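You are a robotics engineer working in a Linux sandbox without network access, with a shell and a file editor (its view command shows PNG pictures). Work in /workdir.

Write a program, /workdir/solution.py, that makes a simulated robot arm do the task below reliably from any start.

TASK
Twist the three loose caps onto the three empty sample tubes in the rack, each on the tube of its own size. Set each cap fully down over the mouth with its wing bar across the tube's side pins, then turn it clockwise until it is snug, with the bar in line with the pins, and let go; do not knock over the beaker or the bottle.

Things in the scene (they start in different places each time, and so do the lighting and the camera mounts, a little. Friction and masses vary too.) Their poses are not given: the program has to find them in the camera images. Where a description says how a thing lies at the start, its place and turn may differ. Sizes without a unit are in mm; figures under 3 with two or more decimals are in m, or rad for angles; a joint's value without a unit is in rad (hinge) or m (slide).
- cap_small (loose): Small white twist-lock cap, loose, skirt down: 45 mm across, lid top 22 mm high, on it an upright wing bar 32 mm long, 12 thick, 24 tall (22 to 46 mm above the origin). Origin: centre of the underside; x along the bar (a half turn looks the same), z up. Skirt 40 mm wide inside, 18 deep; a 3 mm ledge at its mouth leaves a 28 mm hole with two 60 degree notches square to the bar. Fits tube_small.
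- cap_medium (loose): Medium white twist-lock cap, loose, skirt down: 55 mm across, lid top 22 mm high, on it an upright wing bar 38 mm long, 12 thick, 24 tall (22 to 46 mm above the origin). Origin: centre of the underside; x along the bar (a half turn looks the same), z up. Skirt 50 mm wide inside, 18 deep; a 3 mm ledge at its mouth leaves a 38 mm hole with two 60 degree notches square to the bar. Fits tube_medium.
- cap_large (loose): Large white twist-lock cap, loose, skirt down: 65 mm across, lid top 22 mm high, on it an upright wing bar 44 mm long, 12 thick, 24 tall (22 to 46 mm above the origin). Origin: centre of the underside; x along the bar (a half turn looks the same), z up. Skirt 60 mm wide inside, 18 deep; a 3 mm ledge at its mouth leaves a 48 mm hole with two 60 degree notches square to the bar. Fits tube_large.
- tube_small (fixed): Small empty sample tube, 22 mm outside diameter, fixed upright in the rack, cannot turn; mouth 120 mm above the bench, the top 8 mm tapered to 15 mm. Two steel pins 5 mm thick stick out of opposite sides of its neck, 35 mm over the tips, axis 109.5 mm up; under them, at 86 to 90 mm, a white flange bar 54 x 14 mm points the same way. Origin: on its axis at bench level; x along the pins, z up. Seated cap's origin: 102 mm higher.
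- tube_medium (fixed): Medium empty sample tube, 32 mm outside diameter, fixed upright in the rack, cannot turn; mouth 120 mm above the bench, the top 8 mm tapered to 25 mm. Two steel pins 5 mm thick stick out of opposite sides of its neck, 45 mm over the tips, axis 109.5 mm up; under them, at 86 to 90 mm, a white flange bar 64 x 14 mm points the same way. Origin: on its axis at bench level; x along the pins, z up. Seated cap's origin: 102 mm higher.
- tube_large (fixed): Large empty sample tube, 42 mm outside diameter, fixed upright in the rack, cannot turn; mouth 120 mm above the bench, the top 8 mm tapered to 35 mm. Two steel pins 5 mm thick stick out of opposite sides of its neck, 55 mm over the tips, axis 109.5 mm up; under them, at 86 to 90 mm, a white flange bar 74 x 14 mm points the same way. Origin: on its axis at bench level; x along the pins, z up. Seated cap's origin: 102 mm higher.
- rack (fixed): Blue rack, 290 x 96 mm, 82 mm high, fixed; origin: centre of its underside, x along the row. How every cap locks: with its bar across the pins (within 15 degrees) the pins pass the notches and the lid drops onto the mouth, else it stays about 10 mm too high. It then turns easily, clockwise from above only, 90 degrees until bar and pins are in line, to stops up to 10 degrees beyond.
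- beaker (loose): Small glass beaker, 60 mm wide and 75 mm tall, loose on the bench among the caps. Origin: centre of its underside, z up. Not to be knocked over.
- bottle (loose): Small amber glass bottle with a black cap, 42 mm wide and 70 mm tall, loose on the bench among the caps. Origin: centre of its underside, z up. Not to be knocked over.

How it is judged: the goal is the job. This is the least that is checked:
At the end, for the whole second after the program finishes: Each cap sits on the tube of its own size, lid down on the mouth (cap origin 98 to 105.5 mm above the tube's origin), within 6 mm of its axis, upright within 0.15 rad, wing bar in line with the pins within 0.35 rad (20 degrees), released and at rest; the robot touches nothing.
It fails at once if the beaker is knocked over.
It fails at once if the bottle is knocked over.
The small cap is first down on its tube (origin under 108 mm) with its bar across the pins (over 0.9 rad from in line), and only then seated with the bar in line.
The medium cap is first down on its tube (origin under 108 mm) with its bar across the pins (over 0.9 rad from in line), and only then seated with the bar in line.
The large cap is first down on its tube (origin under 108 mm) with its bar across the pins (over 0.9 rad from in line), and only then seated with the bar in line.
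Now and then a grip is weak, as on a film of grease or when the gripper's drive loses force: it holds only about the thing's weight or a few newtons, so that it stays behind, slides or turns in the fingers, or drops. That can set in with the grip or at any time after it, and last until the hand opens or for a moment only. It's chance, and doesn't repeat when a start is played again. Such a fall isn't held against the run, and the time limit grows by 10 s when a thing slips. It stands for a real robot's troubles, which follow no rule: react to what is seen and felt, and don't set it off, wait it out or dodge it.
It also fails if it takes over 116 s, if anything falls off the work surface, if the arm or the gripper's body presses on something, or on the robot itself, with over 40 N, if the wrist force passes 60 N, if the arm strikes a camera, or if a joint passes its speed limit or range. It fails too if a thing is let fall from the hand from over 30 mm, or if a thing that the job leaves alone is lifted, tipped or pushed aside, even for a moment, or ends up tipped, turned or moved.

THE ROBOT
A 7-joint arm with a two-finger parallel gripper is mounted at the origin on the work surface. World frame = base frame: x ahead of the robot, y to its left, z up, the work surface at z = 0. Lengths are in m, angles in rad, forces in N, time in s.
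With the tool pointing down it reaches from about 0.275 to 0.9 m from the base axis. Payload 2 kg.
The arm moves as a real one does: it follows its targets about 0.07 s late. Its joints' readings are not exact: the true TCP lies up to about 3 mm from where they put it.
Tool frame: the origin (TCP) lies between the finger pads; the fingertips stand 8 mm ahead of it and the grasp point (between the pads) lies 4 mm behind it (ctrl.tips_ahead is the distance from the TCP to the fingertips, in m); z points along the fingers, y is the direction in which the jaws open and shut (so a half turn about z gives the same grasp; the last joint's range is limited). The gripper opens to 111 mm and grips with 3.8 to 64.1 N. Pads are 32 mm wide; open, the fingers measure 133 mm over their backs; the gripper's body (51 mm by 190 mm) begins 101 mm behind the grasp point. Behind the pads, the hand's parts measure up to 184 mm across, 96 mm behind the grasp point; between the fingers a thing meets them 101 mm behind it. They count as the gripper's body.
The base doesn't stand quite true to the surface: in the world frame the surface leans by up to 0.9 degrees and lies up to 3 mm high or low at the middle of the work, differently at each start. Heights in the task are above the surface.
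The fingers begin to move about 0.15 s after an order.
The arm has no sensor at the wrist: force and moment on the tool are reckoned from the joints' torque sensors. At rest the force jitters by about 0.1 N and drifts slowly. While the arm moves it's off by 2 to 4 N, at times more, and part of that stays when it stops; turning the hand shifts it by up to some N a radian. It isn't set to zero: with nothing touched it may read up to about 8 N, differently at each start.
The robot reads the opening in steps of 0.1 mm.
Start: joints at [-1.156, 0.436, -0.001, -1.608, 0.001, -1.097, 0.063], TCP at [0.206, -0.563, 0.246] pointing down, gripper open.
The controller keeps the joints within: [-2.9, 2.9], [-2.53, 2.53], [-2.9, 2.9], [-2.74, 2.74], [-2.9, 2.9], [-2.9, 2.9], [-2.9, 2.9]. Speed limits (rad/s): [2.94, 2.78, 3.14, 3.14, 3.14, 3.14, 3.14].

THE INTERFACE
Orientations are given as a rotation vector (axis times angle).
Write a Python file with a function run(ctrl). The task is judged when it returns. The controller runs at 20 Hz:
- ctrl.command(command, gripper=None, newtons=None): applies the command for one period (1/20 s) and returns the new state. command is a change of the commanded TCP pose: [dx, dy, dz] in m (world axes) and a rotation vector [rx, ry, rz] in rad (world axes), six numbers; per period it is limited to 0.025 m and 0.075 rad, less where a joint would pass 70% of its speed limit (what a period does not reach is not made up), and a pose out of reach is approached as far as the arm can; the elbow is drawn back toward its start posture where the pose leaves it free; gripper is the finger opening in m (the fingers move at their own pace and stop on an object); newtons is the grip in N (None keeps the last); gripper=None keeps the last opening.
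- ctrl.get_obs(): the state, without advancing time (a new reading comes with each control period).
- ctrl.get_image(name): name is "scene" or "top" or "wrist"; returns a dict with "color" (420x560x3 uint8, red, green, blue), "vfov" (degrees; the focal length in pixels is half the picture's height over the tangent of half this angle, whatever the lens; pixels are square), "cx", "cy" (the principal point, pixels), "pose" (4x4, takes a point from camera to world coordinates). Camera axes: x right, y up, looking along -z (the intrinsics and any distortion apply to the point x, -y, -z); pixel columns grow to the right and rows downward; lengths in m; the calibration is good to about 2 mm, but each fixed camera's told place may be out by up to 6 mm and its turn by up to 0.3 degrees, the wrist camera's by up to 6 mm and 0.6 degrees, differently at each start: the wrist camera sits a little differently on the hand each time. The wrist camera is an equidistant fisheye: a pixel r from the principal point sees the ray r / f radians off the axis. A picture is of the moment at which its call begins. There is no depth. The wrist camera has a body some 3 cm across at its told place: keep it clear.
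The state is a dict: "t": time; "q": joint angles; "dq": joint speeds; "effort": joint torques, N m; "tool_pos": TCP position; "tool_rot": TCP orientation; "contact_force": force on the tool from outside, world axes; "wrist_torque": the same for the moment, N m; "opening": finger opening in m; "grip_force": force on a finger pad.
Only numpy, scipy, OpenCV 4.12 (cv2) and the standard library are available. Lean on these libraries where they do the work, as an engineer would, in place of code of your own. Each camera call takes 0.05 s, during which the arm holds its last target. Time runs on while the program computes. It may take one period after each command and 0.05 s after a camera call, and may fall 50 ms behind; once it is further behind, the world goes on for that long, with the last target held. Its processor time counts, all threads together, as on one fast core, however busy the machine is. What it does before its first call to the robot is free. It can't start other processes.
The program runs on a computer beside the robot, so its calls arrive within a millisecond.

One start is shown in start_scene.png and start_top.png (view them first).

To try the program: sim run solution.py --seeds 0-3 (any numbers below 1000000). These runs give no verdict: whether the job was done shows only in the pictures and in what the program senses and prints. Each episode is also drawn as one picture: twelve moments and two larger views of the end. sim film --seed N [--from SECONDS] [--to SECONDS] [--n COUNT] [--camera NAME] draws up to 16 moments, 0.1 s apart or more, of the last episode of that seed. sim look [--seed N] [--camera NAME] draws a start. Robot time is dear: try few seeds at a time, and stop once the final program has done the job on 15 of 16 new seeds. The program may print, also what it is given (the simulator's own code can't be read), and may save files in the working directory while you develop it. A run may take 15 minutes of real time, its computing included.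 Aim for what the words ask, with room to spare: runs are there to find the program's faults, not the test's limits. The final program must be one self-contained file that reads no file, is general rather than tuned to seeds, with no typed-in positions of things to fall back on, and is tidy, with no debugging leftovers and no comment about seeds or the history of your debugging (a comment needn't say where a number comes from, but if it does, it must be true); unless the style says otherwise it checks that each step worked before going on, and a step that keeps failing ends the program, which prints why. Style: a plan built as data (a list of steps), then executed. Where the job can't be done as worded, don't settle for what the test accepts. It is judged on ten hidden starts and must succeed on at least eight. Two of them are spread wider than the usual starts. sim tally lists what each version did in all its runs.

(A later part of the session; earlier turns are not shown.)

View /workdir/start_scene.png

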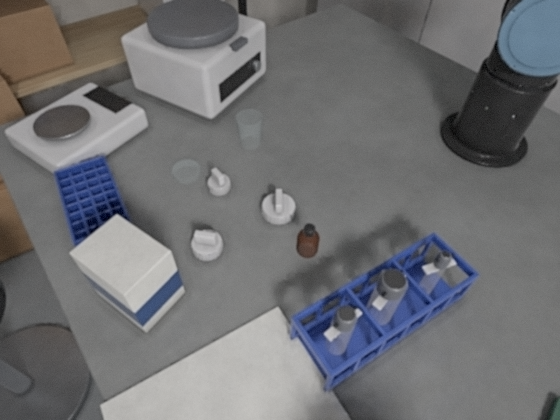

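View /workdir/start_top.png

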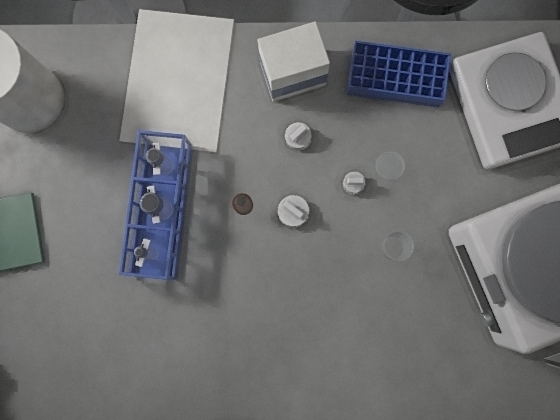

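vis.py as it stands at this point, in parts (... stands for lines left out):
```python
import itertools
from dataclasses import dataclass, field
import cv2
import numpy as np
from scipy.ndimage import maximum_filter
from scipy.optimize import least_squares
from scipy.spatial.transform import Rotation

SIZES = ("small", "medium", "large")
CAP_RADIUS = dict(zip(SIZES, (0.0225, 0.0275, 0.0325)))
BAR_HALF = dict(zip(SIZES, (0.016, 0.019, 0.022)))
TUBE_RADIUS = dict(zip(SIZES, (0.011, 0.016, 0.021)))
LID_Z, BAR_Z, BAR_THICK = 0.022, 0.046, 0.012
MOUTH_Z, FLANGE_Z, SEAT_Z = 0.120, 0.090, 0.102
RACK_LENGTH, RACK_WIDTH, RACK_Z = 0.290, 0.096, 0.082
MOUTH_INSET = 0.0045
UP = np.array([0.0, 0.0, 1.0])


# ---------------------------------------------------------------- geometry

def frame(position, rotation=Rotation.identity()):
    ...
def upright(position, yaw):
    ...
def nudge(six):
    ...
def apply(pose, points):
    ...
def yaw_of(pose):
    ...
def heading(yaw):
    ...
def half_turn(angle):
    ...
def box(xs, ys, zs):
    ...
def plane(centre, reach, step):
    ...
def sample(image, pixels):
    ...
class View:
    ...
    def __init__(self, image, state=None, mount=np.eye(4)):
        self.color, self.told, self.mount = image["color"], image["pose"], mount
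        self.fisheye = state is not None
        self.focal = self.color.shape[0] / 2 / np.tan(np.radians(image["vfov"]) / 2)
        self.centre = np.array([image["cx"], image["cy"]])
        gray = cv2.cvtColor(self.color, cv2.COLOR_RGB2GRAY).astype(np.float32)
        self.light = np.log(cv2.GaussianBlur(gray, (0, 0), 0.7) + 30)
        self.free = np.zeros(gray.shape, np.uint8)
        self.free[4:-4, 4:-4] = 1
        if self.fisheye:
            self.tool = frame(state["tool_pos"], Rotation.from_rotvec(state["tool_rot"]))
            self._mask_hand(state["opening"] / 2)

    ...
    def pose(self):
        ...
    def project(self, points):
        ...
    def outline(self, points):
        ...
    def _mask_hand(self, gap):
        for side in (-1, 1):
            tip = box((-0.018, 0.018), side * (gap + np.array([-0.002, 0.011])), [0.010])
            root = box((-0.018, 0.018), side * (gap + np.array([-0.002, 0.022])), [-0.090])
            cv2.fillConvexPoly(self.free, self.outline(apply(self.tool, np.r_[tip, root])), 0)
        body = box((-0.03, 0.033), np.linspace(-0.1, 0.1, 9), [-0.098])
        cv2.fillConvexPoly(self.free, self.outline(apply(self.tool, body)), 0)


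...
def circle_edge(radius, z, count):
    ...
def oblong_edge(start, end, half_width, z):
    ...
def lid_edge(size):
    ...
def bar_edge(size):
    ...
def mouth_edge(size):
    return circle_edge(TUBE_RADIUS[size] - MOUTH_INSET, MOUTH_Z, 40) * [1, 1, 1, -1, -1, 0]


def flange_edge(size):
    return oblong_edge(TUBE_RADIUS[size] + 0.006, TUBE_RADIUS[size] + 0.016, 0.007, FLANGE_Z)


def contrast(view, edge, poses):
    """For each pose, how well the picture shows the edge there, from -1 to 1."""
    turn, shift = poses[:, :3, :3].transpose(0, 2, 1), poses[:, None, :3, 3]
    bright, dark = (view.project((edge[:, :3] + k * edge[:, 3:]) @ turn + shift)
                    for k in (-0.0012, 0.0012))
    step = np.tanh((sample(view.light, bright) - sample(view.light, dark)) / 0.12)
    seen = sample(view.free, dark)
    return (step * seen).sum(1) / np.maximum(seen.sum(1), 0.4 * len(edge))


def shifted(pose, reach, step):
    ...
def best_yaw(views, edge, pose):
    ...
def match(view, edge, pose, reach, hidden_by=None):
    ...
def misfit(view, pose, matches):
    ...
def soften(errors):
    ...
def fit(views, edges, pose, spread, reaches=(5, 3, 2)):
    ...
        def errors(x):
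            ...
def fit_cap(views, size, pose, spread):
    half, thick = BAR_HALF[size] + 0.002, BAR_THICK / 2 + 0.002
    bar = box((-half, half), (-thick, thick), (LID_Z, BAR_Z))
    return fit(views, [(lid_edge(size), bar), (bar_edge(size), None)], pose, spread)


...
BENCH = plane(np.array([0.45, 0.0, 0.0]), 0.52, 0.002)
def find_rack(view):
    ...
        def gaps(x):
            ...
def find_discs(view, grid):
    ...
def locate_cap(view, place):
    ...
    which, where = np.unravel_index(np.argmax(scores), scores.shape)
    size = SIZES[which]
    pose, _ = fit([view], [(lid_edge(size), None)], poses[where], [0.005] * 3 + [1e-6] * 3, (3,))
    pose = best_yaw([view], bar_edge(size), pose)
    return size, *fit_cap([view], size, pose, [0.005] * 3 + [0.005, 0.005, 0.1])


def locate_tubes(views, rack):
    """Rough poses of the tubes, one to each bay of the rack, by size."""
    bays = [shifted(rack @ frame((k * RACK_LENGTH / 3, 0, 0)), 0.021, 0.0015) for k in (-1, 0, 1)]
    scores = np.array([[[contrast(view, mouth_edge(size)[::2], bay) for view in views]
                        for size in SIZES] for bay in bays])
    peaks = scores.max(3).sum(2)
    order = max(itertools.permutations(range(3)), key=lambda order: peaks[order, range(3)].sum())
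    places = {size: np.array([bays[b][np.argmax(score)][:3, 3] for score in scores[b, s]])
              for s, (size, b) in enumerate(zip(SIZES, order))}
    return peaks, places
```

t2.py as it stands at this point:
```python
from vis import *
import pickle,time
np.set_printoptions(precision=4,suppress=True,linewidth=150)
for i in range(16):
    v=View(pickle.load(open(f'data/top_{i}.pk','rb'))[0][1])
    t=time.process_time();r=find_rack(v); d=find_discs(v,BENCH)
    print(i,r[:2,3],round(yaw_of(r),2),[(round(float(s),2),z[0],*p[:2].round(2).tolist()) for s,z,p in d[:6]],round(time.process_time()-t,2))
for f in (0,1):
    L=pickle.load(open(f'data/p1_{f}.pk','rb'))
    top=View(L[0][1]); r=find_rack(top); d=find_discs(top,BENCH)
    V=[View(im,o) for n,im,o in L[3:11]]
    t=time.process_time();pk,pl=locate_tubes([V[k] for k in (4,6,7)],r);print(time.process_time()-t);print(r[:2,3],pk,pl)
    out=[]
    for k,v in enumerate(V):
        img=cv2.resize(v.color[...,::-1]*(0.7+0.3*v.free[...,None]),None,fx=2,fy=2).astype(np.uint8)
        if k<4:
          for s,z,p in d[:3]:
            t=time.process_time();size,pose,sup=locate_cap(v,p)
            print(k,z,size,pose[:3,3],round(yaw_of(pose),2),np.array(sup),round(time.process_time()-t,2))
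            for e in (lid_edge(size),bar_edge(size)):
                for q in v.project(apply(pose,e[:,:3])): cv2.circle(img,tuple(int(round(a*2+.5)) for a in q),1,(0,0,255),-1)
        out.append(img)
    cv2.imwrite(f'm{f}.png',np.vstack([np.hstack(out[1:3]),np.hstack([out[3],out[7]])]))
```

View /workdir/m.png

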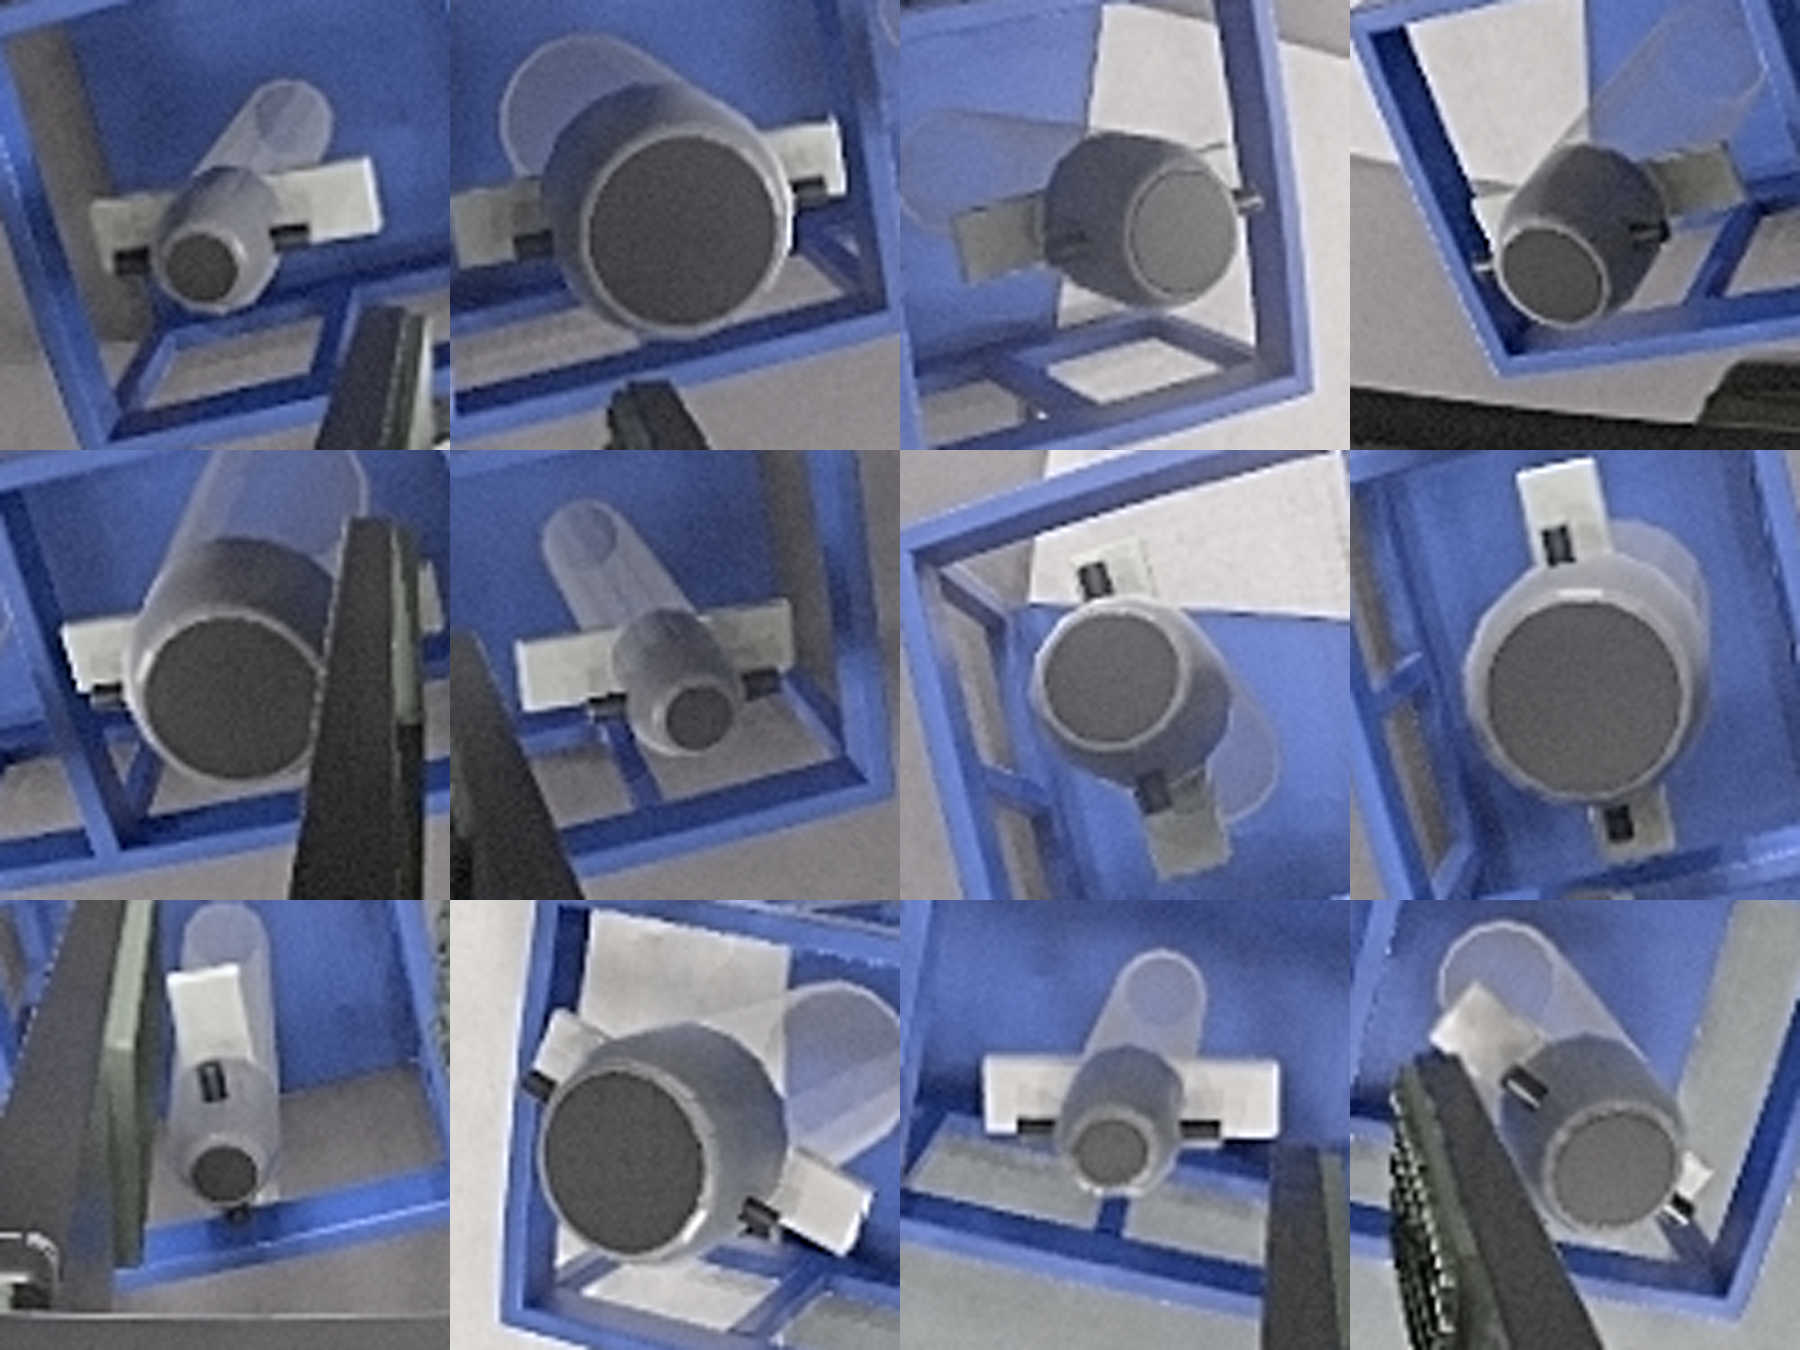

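```bash
cd /workdir; python3 - <<'E'
s=open('vis.py').read()
s=s.replace('''        gray = cv2.cvtColor(self.color, cv2.COLOR_RGB2GRAY).astype(np.float32)
        self.light = np.log(cv2.GaussianBlur(gray, (0, 0), 0.7) + 30)
        self.free = np.zeros(gray.shape, np.uint8)
''','''        red = self.color[..., 0].astype(np.float32)  # white parts stand out best from the rack in red
        self.light = np.log(cv2.GaussianBlur(red, (0, 0), 0.7) + 30)
        self.free = np.zeros(red.shape, np.uint8)
''')
s=s.replace('''        body = box((-0.03, 0.033), np.linspace(-0.1, 0.1, 9), [-0.098])
        cv2.fillConvexPoly(self.free, self.outline(apply(self.tool, body)), 0)
''','''        front = apply(self.tool, box([0.032], np.linspace(-0.1, 0.1, 11), [-0.098]))
        brim = self.project(front)
        brim = brim[np.argsort(brim[:, 0])]
        rows, columns = self.free.shape
        limit = np.interp(np.arange(columns), brim[:, 0], brim[:, 1])
        self.free[np.arange(rows)[:, None] > limit] = 0
''')
s=s.replace('def contrast(view, edge, poses):','def contrast(view, edge, poses, width=0.0012):').replace('(-0.0012, 0.0012)','(-width, width)')
s=s.replace('''def contrast(''','''def pin_edge(size):
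    tip = TUBE_RADIUS[size] + 0.0065
    return oblong_edge(tip - 0.006, tip, 0.0025, PIN_Z) * [1, 1, 1, -1, -1, 0]


def contrast(''')
s=s.replace('MOUTH_Z, FLANGE_Z, SEAT_Z = 0.120, 0.090, 0.102','MOUTH_Z, PIN_Z, FLANGE_Z, SEAT_Z = 0.120, 0.1095, 0.090, 0.102')
s=s[:s.index('def locate_tubes')]+'''def seek_mouth(view, size, pose, reach):
    """The best match to a tube's mouth within reach of a pose: its score and pose."""
    poses = shifted(pose, reach, 0.001)
    scores = contrast(view, mouth_edge(size)[::2], poses, 0.0008)
    return scores.max(), poses[np.argmax(scores)]


def fit_mouth(view, size, pose):
    pose, (support,) = fit([view], [(mouth_edge(size), None)], pose, [0.003] * 2 + [1e-6] * 4, (2, 1.5))
    return pose, support


def survey_tubes(views, rack):
    """Finds a tube in each bay of the rack and, with them, the wrist camera's true mount.

    Returns the mount, the tubes' poses by size, and the mouths' pixel errors by size.
    """
    bays = [rack @ frame((k * RACK_LENGTH / 3, 0, 0)) for k in (-1, 0, 1)]
    sought = {(b, size): [seek_mouth(view, size, bay, 0.022) for view in views]
              for b, bay in enumerate(bays) for size in SIZES}
    order = max(itertools.permutations(range(3)),
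                key=lambda order: sum(score for key in zip(order, SIZES) for score, _ in sought[key]))
    start = np.array([bays[b][:3, 3] for b in order])
    guesses = {(s, view): pose for s, key in enumerate(zip(order, SIZES))
               for view, (_, pose) in zip(views, sought[key])}
    spread = np.r_[[0.004] * 3, [0.007] * 3, [0.01] * 9]
    x = np.zeros(15)
    for softness in (3, 1):
        sightings = []
        for (s, view), guess in guesses.items():
            pose, support = fit_mouth(view, SIZES[s], guess)
            if support > 0.6:
                sightings.append((s, view, view.project(pose[:3, 3] + UP * MOUTH_Z)))
        if {s for s, _, _ in sightings} != {0, 1, 2}:
            return None

        def errors(x):
            mount, places = nudge(x[:6] * spread[:6]), start + (x * spread)[6:].reshape(3, 3)
            for view in views:
                view.mount = mount
            return np.array([view.project(places[s] + UP * MOUTH_Z) - pixel
                             for s, view, pixel in sightings])

        x = least_squares(lambda x: np.r_[soften(errors(x).ravel() / softness) * softness, x], x,
                          method="lm").x
        misses = np.linalg.norm(errors(x), axis=1)
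        places = start + (x * spread)[6:].reshape(3, 3)
        guesses = {(s, view): seek_mouth(view, SIZES[s], frame(places[s]), 0.002)[1]
                   for s, view in guesses}
    print(misses.round(1), x[:6]*spread[:6])
    agreeing = np.bincount([s for s, _, _ in sightings], misses < 2, 3)
    if agreeing.min() < 2 or agreeing.sum() < 9:
        return None
    tubes = {size: best_yaw(views, np.r_[flange_edge(size), pin_edge(size)], frame(place))
             for size, place in zip(SIZES, places)}
    return views[0].mount, tubes
'''
open('vis.py','w').write(s)
E
cat > t3.py <<'E'
from vis import *
import vis,pickle,time
np.set_printoptions(precision=4,suppress=True,linewidth=150)
for f in (0,1):
    L=pickle.load(open(f'data/p1_{f}.pk','rb'))
    top=View(L[0][1]); r=find_rack(top)
    for ins in (0.004,0.005,0.0045):
      vis.MOUTH_INSET=ins
      V=[View(im,o) for n,im,o in L[6:11]]
      t=time.process_time();res=survey_tubes(V,r);print(ins,time.process_time()-t)
    m,T=res
    for k,p in T.items(): 
        print(k,p[:3,3],np.degrees(yaw_of(p)),apply(np.linalg.inv(r),p[:3,3]))
        rr=[]
        for v in V:
            q,sup=fit_mouth(v,k,p); mm=match(v,mouth_edge(k),q,2); rr.append((sup,np.median(misfit(v,q,mm))))
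        print(np.array(rr).T)
    out=[]
    for k,p in T.items():
      row=[]
      for v in V:
        c=v.project(p[:3,3]+UP*.11); M=np.array([[3.5,0,175-3.5*c[0]],[0,3.5,175-3.5*c[1]]])
        img=cv2.warpAffine(v.color[...,::-1].copy(),M,(350,350))
        for e in (mouth_edge(k),flange_edge(k),pin_edge(k)):
            for q in v.project(apply(p,e[:,:3])): cv2.circle(img,tuple(int(round(a)) for a in M@np.r_[q,1]),1,(0,0,255),-1)
        row.append(img)
      out.append(np.hstack(row))
    cv2.imwrite(f'm{f}.png',np.vstack(out))
E
python3 t3.py
```

View /workdir/m1.png

```text
[0.2 0.2 1.8 0.3 0.1 0.2 0.2] [-0.0001  0.0041  0.0024  0.0021 -0.0004 -0.0054]
0.004 0.454369837
[0.4 0.3 0.4 0.1 0.5 0.7 0.3 0.1 0.2 0.1 0.5 0.2 0.3] [-0.0017  0.0032 -0.001   0.002  -0.0046 -0.01  ]
0.005 0.418159492
[0.2 0.1 1.1 1.3 0.3 0.2 0.3 0.5 0.7 0.4] [-0.0013  0.0037 -0.0015 -0.0001 -0.0035 -0.0093]
0.0045 0.45970235400000026
small [0.5615 0.1432 0.0058] 2.0 [-0.0044  0.0015  0.0058]
[[ 1.      0.575   0.55    0.      0.65  ]
 [-0.5122 -0.6639 -0.8878     nan -0.5654]]
medium [0.4724 0.1651 0.0048] -38.0 [-0.0961  0.0009  0.0048]
[[ 0.7429  0.9565  0.5833  0.825   1.    ]
 [-0.8359 -0.1301  0.008  -0.658  -0.165 ]]
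large [0.6547 0.1105 0.0043] -29.999999999999996 [ 0.094  -0.0073  0.0043]
[[ 0.75    0.625   0.65    1.      0.55  ]
 [-0.4813 -0.7625 -0.4132 -0.0491 -0.5232]]
0.004 0.39531864500000014
[0.4 0.3 0.1 0.2 0.4 0.1 0.2 0.2 0.1 0.4 0.2 0.4] [ 0.0035  0.002   0.0011  0.002  -0.004  -0.0102]
0.005 0.4015889600000002
[0.1 0.1 0. ] [ 0.0004 -0.0039  0.0011 -0.0036 -0.0001  0.0007]
0.0045 0.4206594429999999
numpy/_core/fromnumeric.py:3860: RuntimeWarning: Mean of empty slice.
  return _methods._mean(a, axis=axis, dtype=dtype,
numpy/_core/_methods.py:144: RuntimeWarning: invalid value encountered in scalar divide
  ret = ret.dtype.type(ret / rcount)
Traceback (most recent call last):
  File "/workdir/t3.py", line 11, in <module>
    m,T=res
    ^^^
TypeError: cannot unpack non-iterable NoneType object
```

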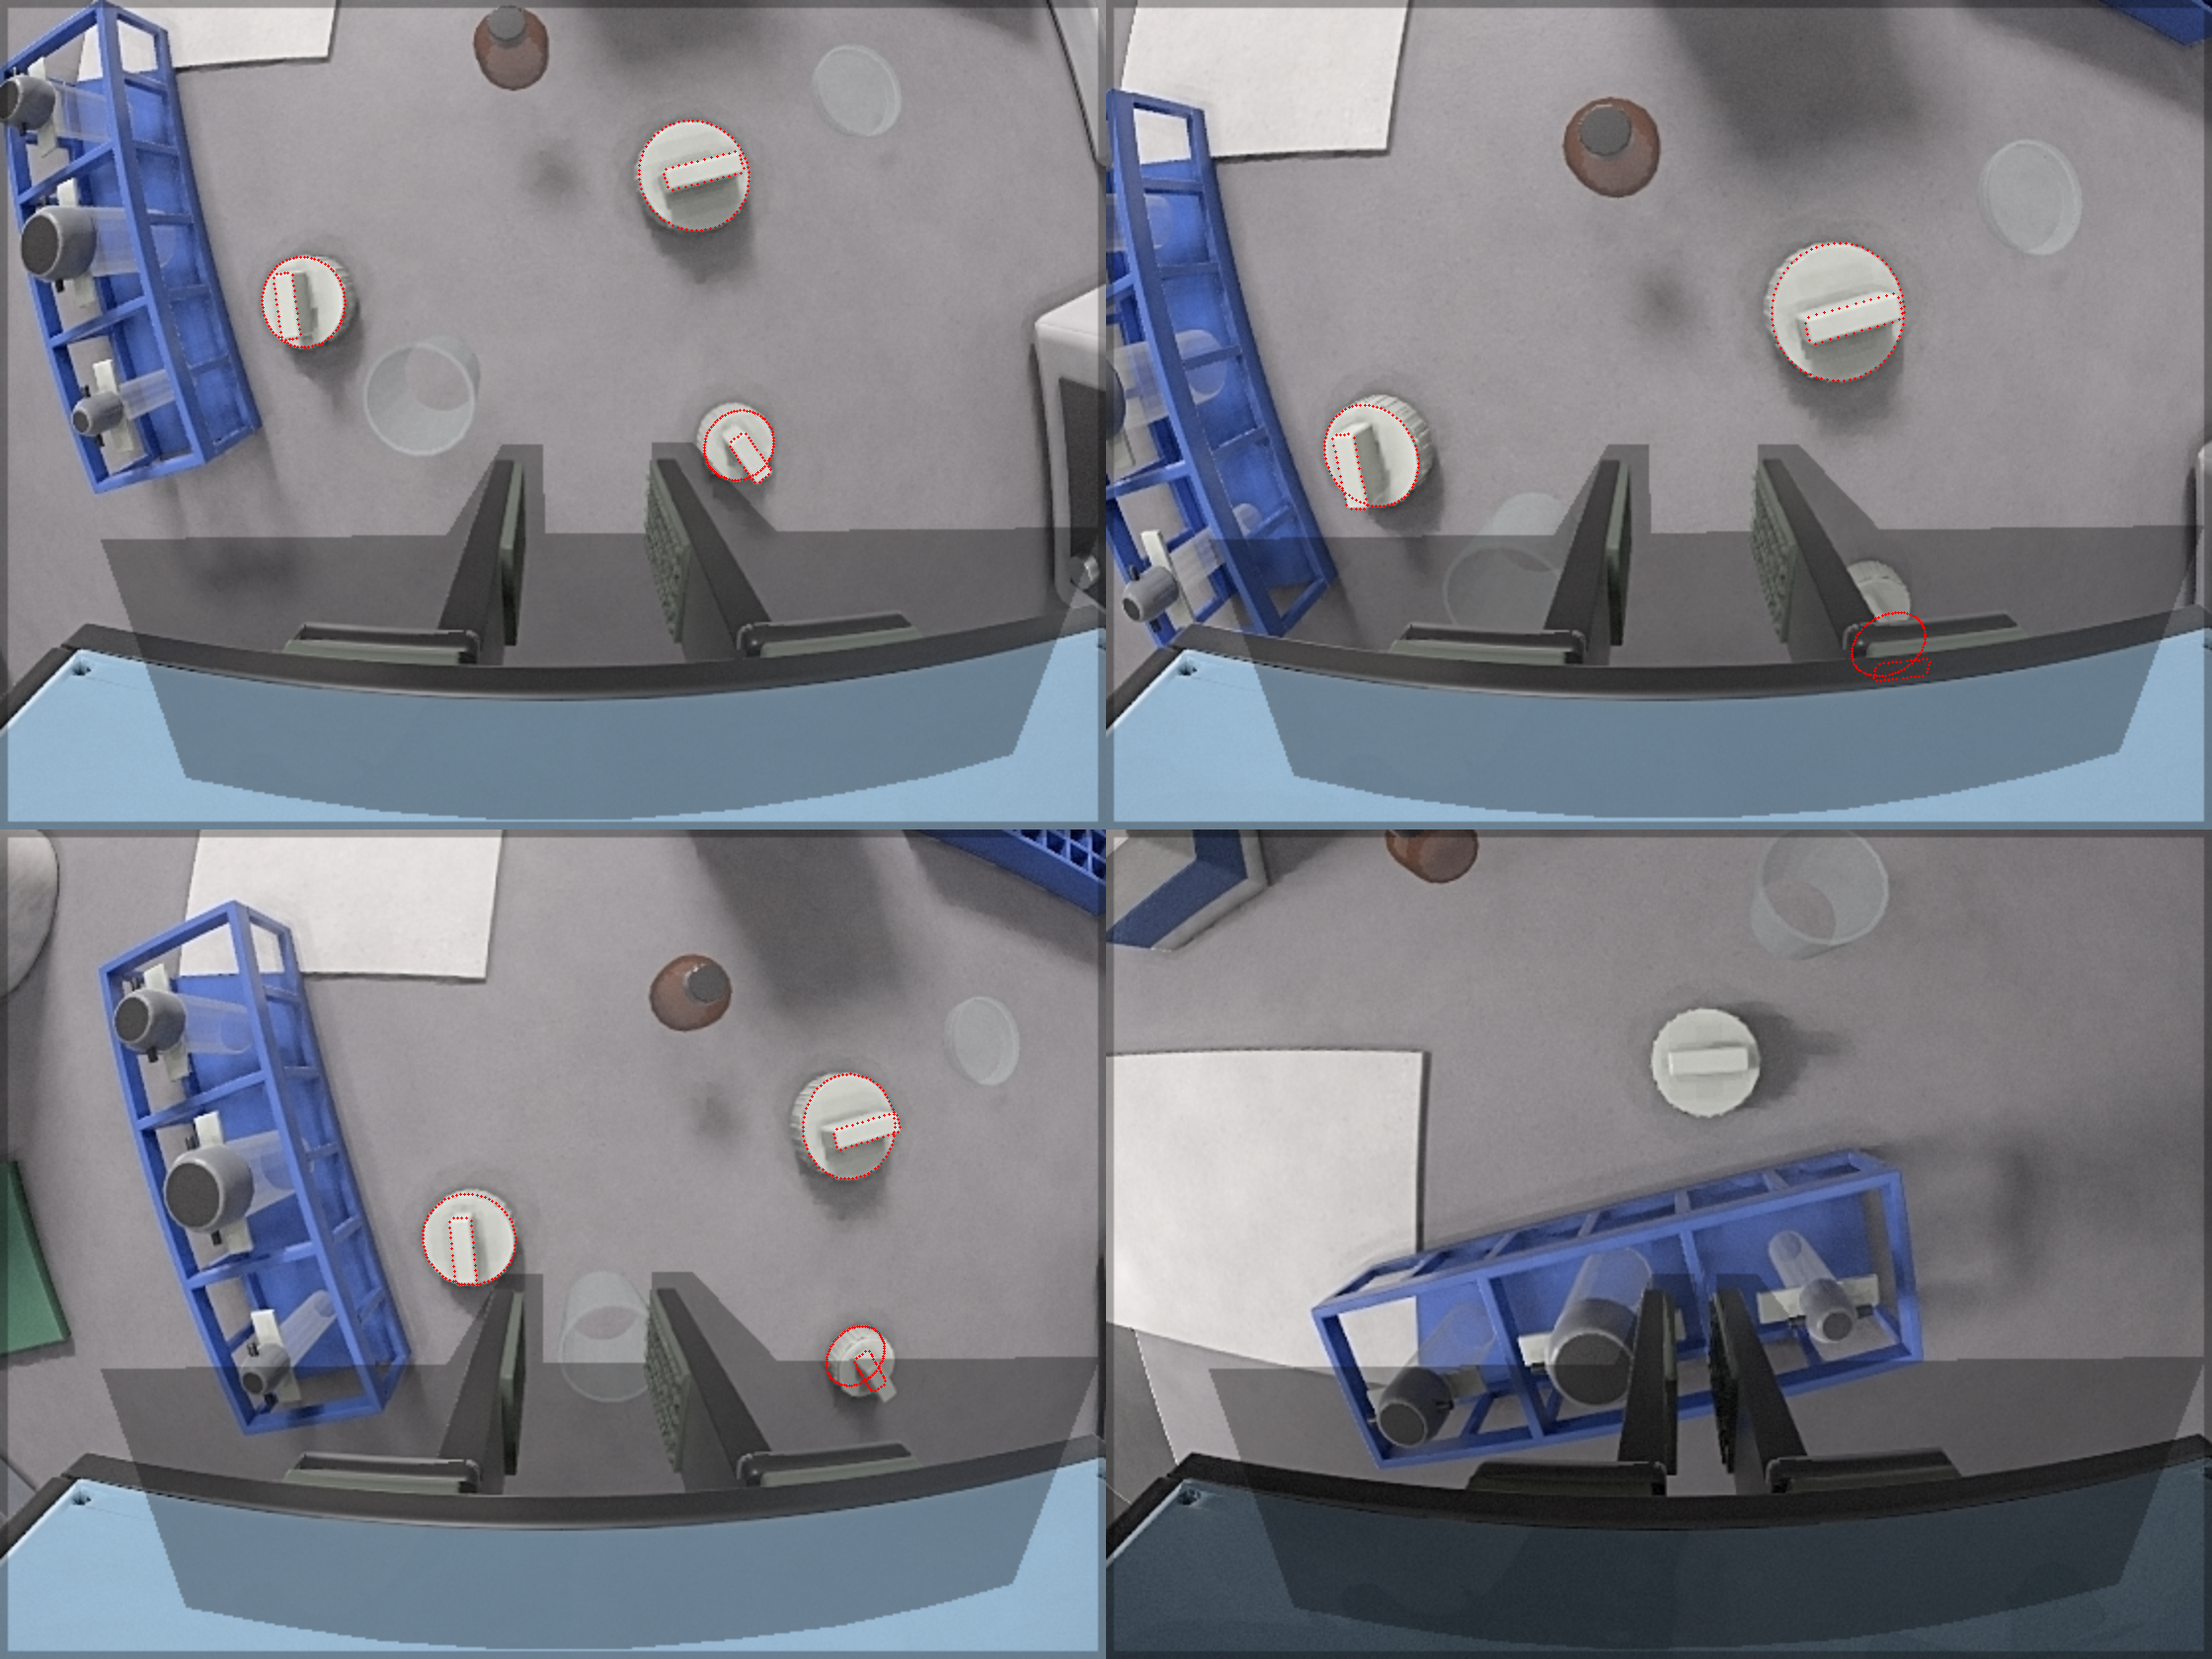

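```bash
cd /workdir; sed -i 's/(0.004,0.005,0.0045)/(0.0055,0.005)/' t3.py; sed -i 's/MOUTH_INSET = 0.0045/MOUTH_INSET = 0.005/' vis.py; python3 t3.py 2>&1 | grep -v -i warn
```

View /workdir/m1.png

```text
  return _methods._mean(a, axis=axis, dtype=dtype,
  ret = ret.dtype.type(ret / rcount)
[0.3 0.3 0.2 0.2 0.3 0.2 0.3 0.2 0.1 0.  0.4 0.2 0.2] [-0.0019  0.0028 -0.001   0.0031 -0.0049 -0.01  ]
0.0055 0.4522583280000001
[0.4 0.3 0.4 0.1 0.5 0.7 0.3 0.1 0.2 0.1 0.5 0.2 0.3] [-0.0017  0.0032 -0.001   0.002  -0.0046 -0.01  ]
0.005 0.4175407
small [0.5617 0.1442 0.0042] 0.0 [-0.0045  0.0025  0.0042]
[[ 1.      1.      1.      0.      1.    ]
 [-0.0167 -0.3237 -0.2373     nan -0.1595]]
medium [0.4721 0.1652 0.0039] -38.0 [-0.0965  0.0009  0.0039]
[[ 1.      1.      0.5833  1.      1.    ]
 [-0.4101 -0.0761  0.0373 -0.0331 -0.0565]]
large [0.6554 0.1108 0.0035] -29.999999999999996 [ 0.0945 -0.0069  0.0035]
[[ 1.      1.      0.975   1.      1.    ]
 [-0.1083 -0.3427 -0.2501  0.0332 -0.4223]]
[0.2 0.2 0.1 0.1 0.3 0.2 0.2 0.3 0.2 0.3 0.1 0.1] [ 0.0041  0.0018  0.0009  0.0026 -0.0023 -0.0095]
0.0055 0.4539818580000001
[0.4 0.3 0.1 0.2 0.4 0.1 0.2 0.2 0.1 0.4 0.2 0.4] [ 0.0035  0.002   0.0011  0.002  -0.004  -0.0102]
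0.005 0.4544540910000001
small [0.4605 0.1619 0.0001] 8.0 [-0.0938 -0.0096  0.0001]
[[ 1.      1.      0.      1.      1.    ]
 [-0.2771 -0.0612     nan -0.1418  0.0098]]
medium [ 0.6456  0.2097 -0.0017] 15.999999999999996 [ 0.0972 -0.0032 -0.0017]
[[ 1.      1.      1.      0.6     0.    ]
 [-0.513  -0.3243 -0.2925  0.3029     nan]]
large [ 0.5573  0.1796 -0.001 ] 9.999999999999998 [ 0.0046 -0.0134 -0.001 ]
[[ 1.      1.      1.      1.      1.    ]
 [-0.5059 -0.2845 -0.3158 -0.3854 -0.0954]]
```

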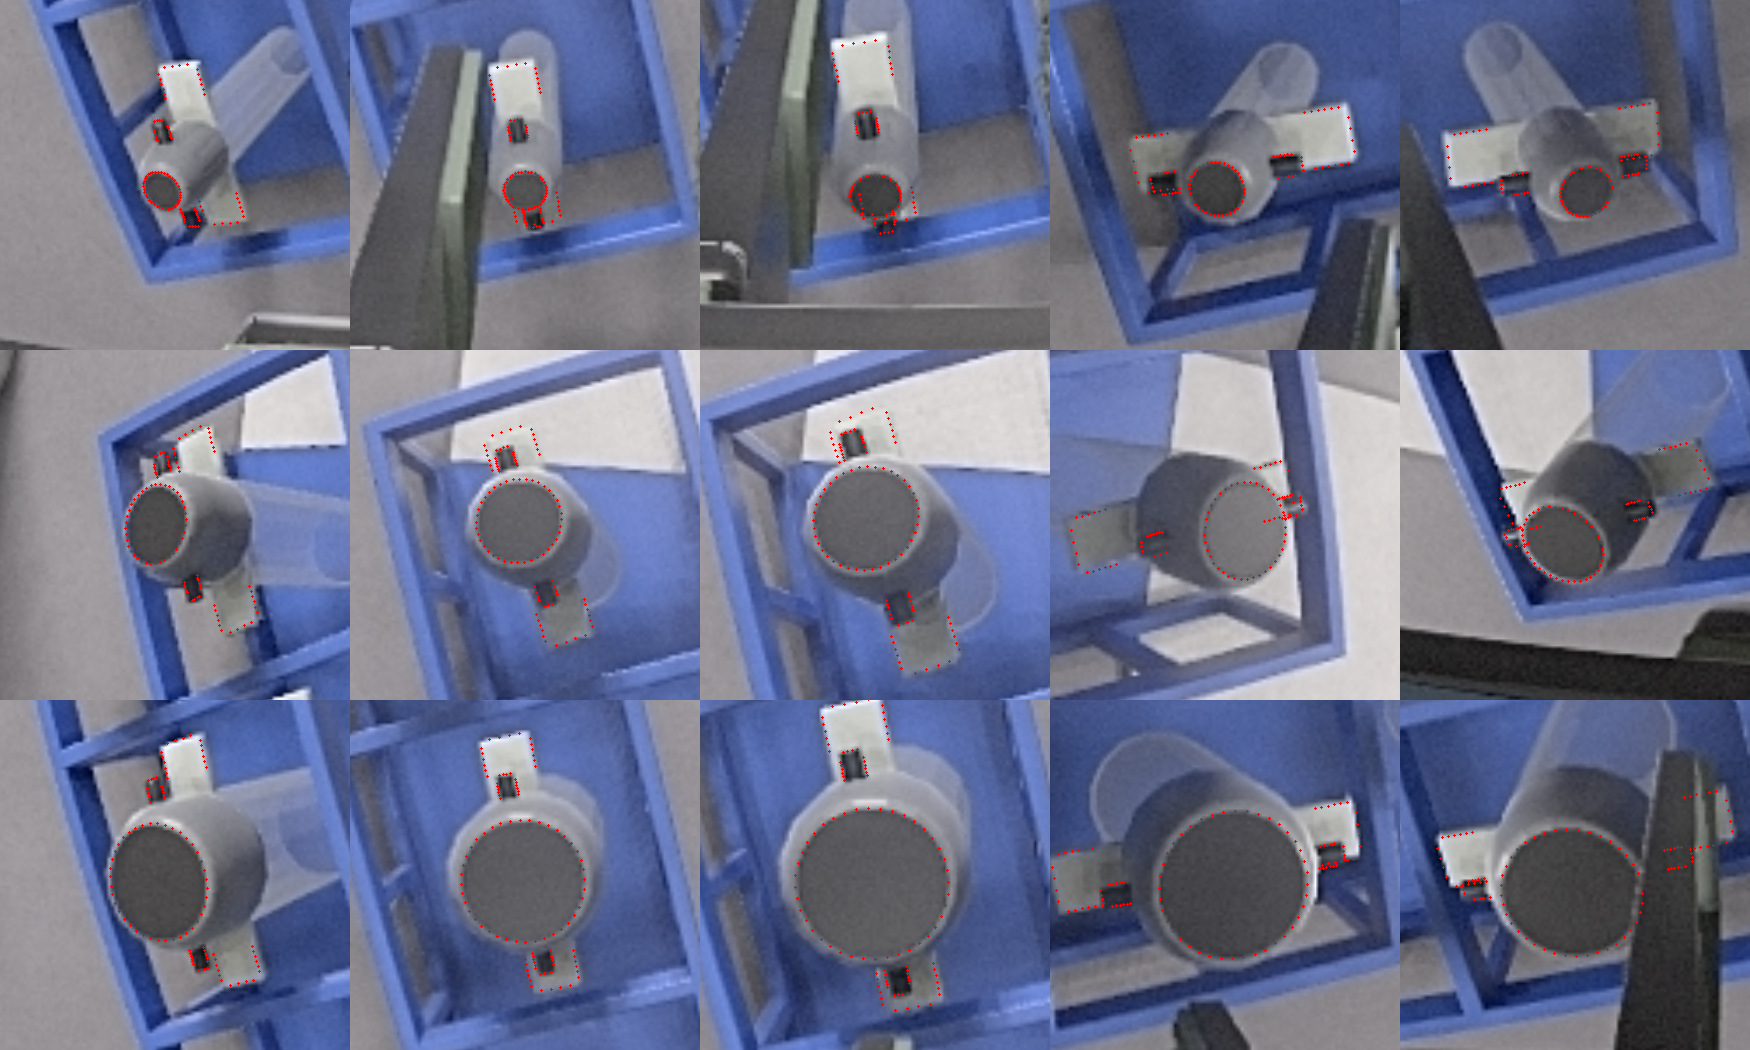

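```bash
cd /workdir; python3 - <<'E'
s=open('vis.py').read()
s=s.replace('MOUTH_INSET = 0.005','MOUTH_INSET = 0.0052').replace('bay, 0.022)','bay, 0.026)')
s=s.replace('''    return fit(views, [(lid_edge(size), bar), (bar_edge(size), None)], pose, spread)''','''    skirt = circle_edge(CAP_RADIUS[size], 0, 72)
    lid = lid_edge(size)[:, :3] * [1.04, 1.04, 1]
    edges = [(lid_edge(size), bar), (bar_edge(size), None), (skirt, np.r_[lid, bar])]
    return fit(views, edges, pose, spread)''')
open('vis.py','w').write(s)
E
cat > act.py <<'E'

def down(position, yaw):
    return frame(position, Rotation.from_euler("xz", (np.pi, yaw)))

class Arm:
    def __init__(s, ctrl):
        s.ctrl=ctrl; s.state=ctrl.get_obs()
        s.pos=s.state['tool_pos'].copy(); s.rot=Rotation.from_rotvec(s.state['tool_rot']); s.yaw=yaw_of(s.tool)
        s.mount=np.eye(4)
    @property
    def tool(s): return frame(s.state['tool_pos'],Rotation.from_rotvec(s.state['tool_rot']))
    def step(s,pos=None,yaw=None,opening=None,newtons=None):
        pos=s.pos if pos is None else np.array(pos); yaw=s.yaw if yaw is None else yaw
        rot=Rotation.from_euler("xz", (np.pi, yaw))
        s.state=s.ctrl.command(np.r_[pos-s.pos,(rot*s.rot.inv()).as_rotvec()],opening,newtons)
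        s.pos,s.rot,s.yaw=pos,rot,yaw
        TR.append((TAG[0],s.pos.copy(),s.yaw,s.state))
    def move(s,pos,yaw=None,speed=0.35,opening=None):
        p0,y0=s.pos,s.yaw; pos=np.array(pos); yaw=y0 if yaw is None else yaw
        d=np.linalg.norm(pos-p0)
        T=max(1.5*d/speed,np.sqrt(6*d/1.5),1.5*abs(yaw-y0)/1.4,0.2)
        n=int(np.ceil(T*20))
        for k in range(1,n+1):
            u=k/n;u=u*u*(3-2*u); s.step(p0+u*(pos-p0),y0+u*(yaw-y0),opening)
    def wait(s,n,**k):
        for i in range(n): s.step(**k)
    def look(s):
        st=s.ctrl.get_obs(); im=s.ctrl.get_image('wrist'); IM.append((TAG[0],im,st,s.mount)); return View(im,st,s.mount)
    def press(s,zmin,force,speed=0.02):
        f0=s.state['contact_force'][2]
        while s.pos[2]>zmin:
            s.step(s.pos-UP*speed/20)
            if s.state['contact_force'][2]-f0>force: return True
TR=[];IM=[];TAG=['']
def tag(t): TAG[0]=t
def run(ctrl):
    import pickle,os
    np.set_printoptions(precision=4,suppress=True,linewidth=150)
    try: main(ctrl)
    finally: pickle.dump((TR,IM),open(f'data/r_{len([f for f in os.listdir("data") if f.startswith("r_")])}.pk','wb'))
def main(ctrl):
    a=Arm(ctrl); top=View(ctrl.get_image('top')); rack=find_rack(top); discs=find_discs(top,BENCH)
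    c=rack[:3,3]; ry=yaw_of(rack); V=[]
    for dy,z,back in ((-1.57,0.26,0.07),(-1.57,0.17,0.06),(0,0.21,0.09),(1.57,0.18,0.06)):
        tag('survey');a.move(c-back*heading(ry+dy)+UP*z,ry+dy,opening=0.03); a.wait(3); V.append(a.look())
    a.mount,tubes=survey_tubes(V,rack); print(a.state['t'],{k:(p[:3,3],yaw_of(p)) for k,p in tubes.items()})
    discs=[d for d in discs if abs(apply(np.linalg.inv(rack),d[2])[1])>0.06][:3]
    for _,size,p in discs:
        tag('find');a.move(p-0.07*heading(0)+UP*0.19,0,opening=0.028); a.wait(3); v1=a.look()
        size,cap,sup=locate_cap(v1,p); print(size,cap[:3,3],yaw_of(cap),np.array(sup))
        yaw=half_turn(yaw_of(cap)); 
        a.move(cap[:3,3]+UP*0.10,yaw); a.wait(10); v2=a.look()
        cap,sup=fit_cap([v1,v2],size,cap,[0.005]*3+[.005,.005,.1]); print(cap[:3,3],yaw_of(cap),np.array(sup))
        yaw=half_turn(yaw_of(cap)); tag('down')
        a.move(cap[:3,3]+UP*0.042,yaw); a.wait(10);tag('touch'); print(a.press(cap[2,3]+0.018,6),a.state['tool_pos']-cap[:3,3]); 
        a.wait(4);a.move(a.state['tool_pos']*[0,0,1]+a.pos*[1,1,0]+UP*0.003); a.wait(6); tag('grip');a.wait(14,opening=0.0,newtons=30)
        print(a.state['opening'],a.state['grip_force'])
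        def inhand(h):
            v=a.look(); q,sup=fit_cap([v],size,v.tool@h,[0.003]*3+[.005,.005,.01]); h=np.linalg.inv(v.tool)@q; print('hand',h[:3,3],np.array(sup),a.state['opening']); return v,h
        h=np.linalg.inv(a.tool)@upright(cap[:3,3],yaw); print(h[:3,3]); _,h=inhand(h)
        tag('lift');a.move(a.pos*[1,1,0]+UP*0.2); _,h=inhand(h)
        T=tubes[size]; yaw=half_turn(yaw_of(T)+np.pi/2-1.0)+1.0
        tag('carry');a.move(T[:3,3]-0.055*heading(yaw)+UP*0.195,yaw); a.wait(6); v,h=inhand(h)
        T2,sup=fit_mouth(v,size,seek_mouth(v,size,T,0.004)[1]); print('tube',T2[:3,3]-T[:3,3],sup)
        at=lambda z,yaw: T2[:3,3]+UP*z-down(np.zeros(3),yaw)[:3,:3]@h[:3,3]
        tag('over');a.move(at(0.135,yaw)); a.move(at(0.125,yaw));a.wait(12); tag('seat'); print(a.press(at(0.094,yaw)[2],8),a.state['tool_pos']-at(0.102,yaw))
        a.wait(3);z=a.state['tool_pos'][2]-at(0,yaw)[2]+0.0003; tag('twist'); a.move(at(z,yaw)); a.wait(3); t0=a.state['wrist_torque'][2]
        for k in np.r_[np.arange(0,80,2.5),np.arange(80,106,1)]:
            y=yaw-np.radians(k); a.step(at(z,y),y)
            if k>80 and a.state['wrist_torque'][2]-t0>0.6: break
        print('twist',k,a.state['opening']); a.wait(4)
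        tag('open');a.wait(10,opening=0.03); a.move(a.pos*[1,1,0]+UP*0.2); a.move(a.pos-0.06*heading(a.yaw));a.wait(2); v=a.look()
        sz,q,sup=locate_cap(v,T2[:3,3]+UP*SEAT_Z); print('seated',sz,q[:3,3]-T2[:3,3],np.degrees(half_turn(yaw_of(q)-yaw_of(T))),np.array(sup),a.state['t'])
E
cat vis.py act.py > proto.py; sim run proto.py --seeds 0-1
```

```text
seed 0: ran (63.33 s, 0.62 s of it while the program computed)
  peaks (forces smoothed over 0.04 s; joint_speed as a share of its limit): {'wrist_N': 50.09, 'joint_speed': 0.5}
  printed:
    [0.1 0.4 0.8 0.4 0.1 0.2 0.7 0.2 0.2 0.2 0.5 0.5] [-0.0006  0.0028 -0.0004  0.0023 -0.002  -0.0039]
    8.8333 {'small': (array([0.5614, 0.1439, 0.0035]), np.float64(0.0)), 'medium': (array([0.4709, 0.1647, 0.0025]), np.float64(-0.6632251157578453)), 'large': (array([0.656 , 0.1108, 0.0022]), np.float64(-0.5235987755982988))}
    large [ 0.4049 -0.2995  0.0003] -1.4178656622544739 [1.     0.9375 0.    ]
    [ 0.4045 -0.2999 -0.0022] -1.4234478423760908 [0.9746 0.7812 0.6818]
    True [ 0.0001 -0.0005  0.033 ]
    0.011833999999999999 29.981604516506195
    [-0.0004  0.      0.0363]
    hand [0.0006 0.0007 0.0346] [0.9535 0.     0.92  ] 0.011833999999999999
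    hand [0.0003 0.0006 0.0402] [0.9767 0.3333 0.7083] 0.011833999999999999
    hand [0.0007 0.0004 0.0407] [0.8837 0.     0.96  ] 0.011833999999999999
    tube [-0.0011 -0.0012 -0.    ] 1.0
    True [ 0.0001 -0.0005  0.0007]
    twist 101.0 0.012199999999999999
    seated large [-0.0001  0.0011  0.1028] -6.5634712904136325 [0.9861 0.8125 0.    ] 27.875
    medium [ 0.6417 -0.0544  0.0027] -1.2206574661895409 [1. 1. 0.]
    [ 0.6411 -0.0549 -0.0007] -1.218580369135403 [0.9832 0.7812 0.84  ]
    True [ 0.0001 -0.0004  0.0337]
    0.011833999999999999 29.98874545097351
    [-0.0004 -0.0003  0.0369]
    hand [0.0011 0.0008 0.035 ] [0.8421 0.0833 0.9286] 0.011833999999999999
    hand [0.0011 0.0004 0.035 ] [0.8205 0.0833 0.3704] 0.011833999999999999
    hand [0.0014 0.0002 0.0349] [0.7436 0.25   0.6667] 0.011833999999999999
    tube [ 0.0013  0.0009 -0.    ] 1.0
    True [ 0.0001 -0.0005  0.001 ]
    twist 100.0 0.011956
    seated medium [0.0003 0.0007 0.1052] -8.023988927599234 [1.     0.8125 0.    ] 44.975
    small [ 0.5707 -0.2561  0.0011] 0.6649415157937295 [1.    0.875 0.   ]
    [ 0.5708 -0.2564  0.0034] 0.6802557507390576 [0.935  0.7656 0.75  ]
    True [ 0.0003 -0.0005  0.0279]
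    0.011833999999999999 29.98733550310135
    [ 0.0001 -0.0006  0.0316]
    hand [-0.0011 -0.0003  0.0337] [0.8824 0.1667 0.7333] 0.011833999999999999
    hand [-0.0014 -0.0003  0.0349] [0.8333 0.1667 0.6667] 0.011833999999999999
    hand [0.0001 0.0005 0.0319] [0.8571 0.     0.8667] 0.011833999999999999
    tube [ 0.0001  0.0001 -0.    ] 1.0
    True [ 0.0001 -0.0004  0.0026]
    twist 100.0 0.012078
    seated small [-0.0023  0.0024  0.1057] -8.713946671267221 [1.     0.5312 0.    ] 61.975
seed 1: ran (64.14 s, 0.69 s of it while the program computed)
  peaks (forces smoothed over 0.04 s; joint_speed as a share of its limit): {'wrist_N': 54.67, 'joint_speed': 0.46}
  printed:
    [0.3 0.2 0.5 0.5 0.2 0.5 0.6 0.3 0.2 0.4 0.6 0.2] [ 0.0048  0.0013  0.0003  0.0034 -0.0013 -0.0034]
    8.9583 {'small': (array([0.4607, 0.161 , 0.0001]), np.float64(0.13962634015954636)), 'medium': (array([ 0.6444,  0.2098, -0.0004]), np.float64(0.24434609527920612)), 'large': (array([0.5571, 0.1795, 0.0011]), np.float64(0.20943951023931953))}
    medium [ 0.5064  0.0601 -0.0008] 0.07426656025294014 [1.     0.9688 0.    ]
    [ 0.5063  0.0596 -0.0011] 0.09684395868012646 [0.8305 0.7031 1.    ]
    True [ 0.     -0.      0.0307]
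    0.011833999999999999 29.965310990810394
    [ 0.0001 -0.      0.0337]
    hand [0.0001 0.0004 0.0331] [0.6389 0.0833 1.    ] 0.011833999999999999
    hand [0.0004 0.0004 0.0323] [0.6757 0.25   1.    ] 0.011833999999999999
    hand [-0.0014  0.0012  0.0374] [0.7714 0.25   0.1481] 0.011833999999999999
    tube [ 0.0005 -0.0011 -0.    ] 1.0
    True [-0.     -0.0001 -0.006 ]
    twist 97.0 0.011956
    seated medium [0.0012 0.0009 0.1002] -3.771195682776098 [0.9167 0.8125 0.    ] 26.7417
    large [ 0.5747 -0.1743 -0.0025] -1.293621628530533 [1.     0.9688 0.    ]
    [ 0.5743 -0.1746 -0.0033] -1.3105117542510332 [0.8718 0.9844 0.5   ]
    True [-0.     -0.0001  0.0325]
    0.011956 29.952692091464996
    [-0.     -0.0002  0.0354]
    hand [0.0008 0.0005 0.0339] [0.8095 0.25   0.7917] 0.011956
    hand [-0.0001 -0.      0.0376] [0.7857 0.25   0.4583] 0.011833999999999999
    hand [0.     0.0014 0.0374] [0.7073 0.1667 0.3333] 0.011833999999999999
    tube [ 0.     -0.0002 -0.    ] 1.0
    True [ 0.0001 -0.0001 -0.0062]
    twist 101.0 0.012078
    seated large [0.001  0.0008 0.0997] -6.130314719549603 [1.     0.8438 0.    ] 46.1417
    small [ 0.4125 -0.2057  0.0009] 0.6542760114495982 [1. 1. 0.]
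    [ 0.4125 -0.206   0.0019] 0.6487255812886082 [0.876  0.8125 1.    ]
    True [-0.0001 -0.0002  0.029 ]
    0.011833999999999999 29.990025758743286
    [ 0.0001 -0.      0.0321]
    hand [-0.0003  0.0006  0.0328] [0.6    0.1667 1.    ] 0.011833999999999999
    hand [0.0001 0.0006 0.0317] [0.6 0.  1. ] 0.011833999999999999
    hand [-0.0007  0.0012  0.0323] [0.8462 0.     0.4   ] 0.011833999999999999
    tube [ 0.0003  0.0009 -0.    ] 1.0
    True [-0.     -0.0001  0.0005]
    twist 97.0 0.012078
    seated small [0.0003 0.0007 0.1036] 2.8937378731813315 [1.     0.7188 0.    ] 62.7917
seed 0 drawn, picture: /workdir/pics/film_21_0.png
seed 1 drawn, picture: /workdir/pics/film_21_1.png
2 run
```

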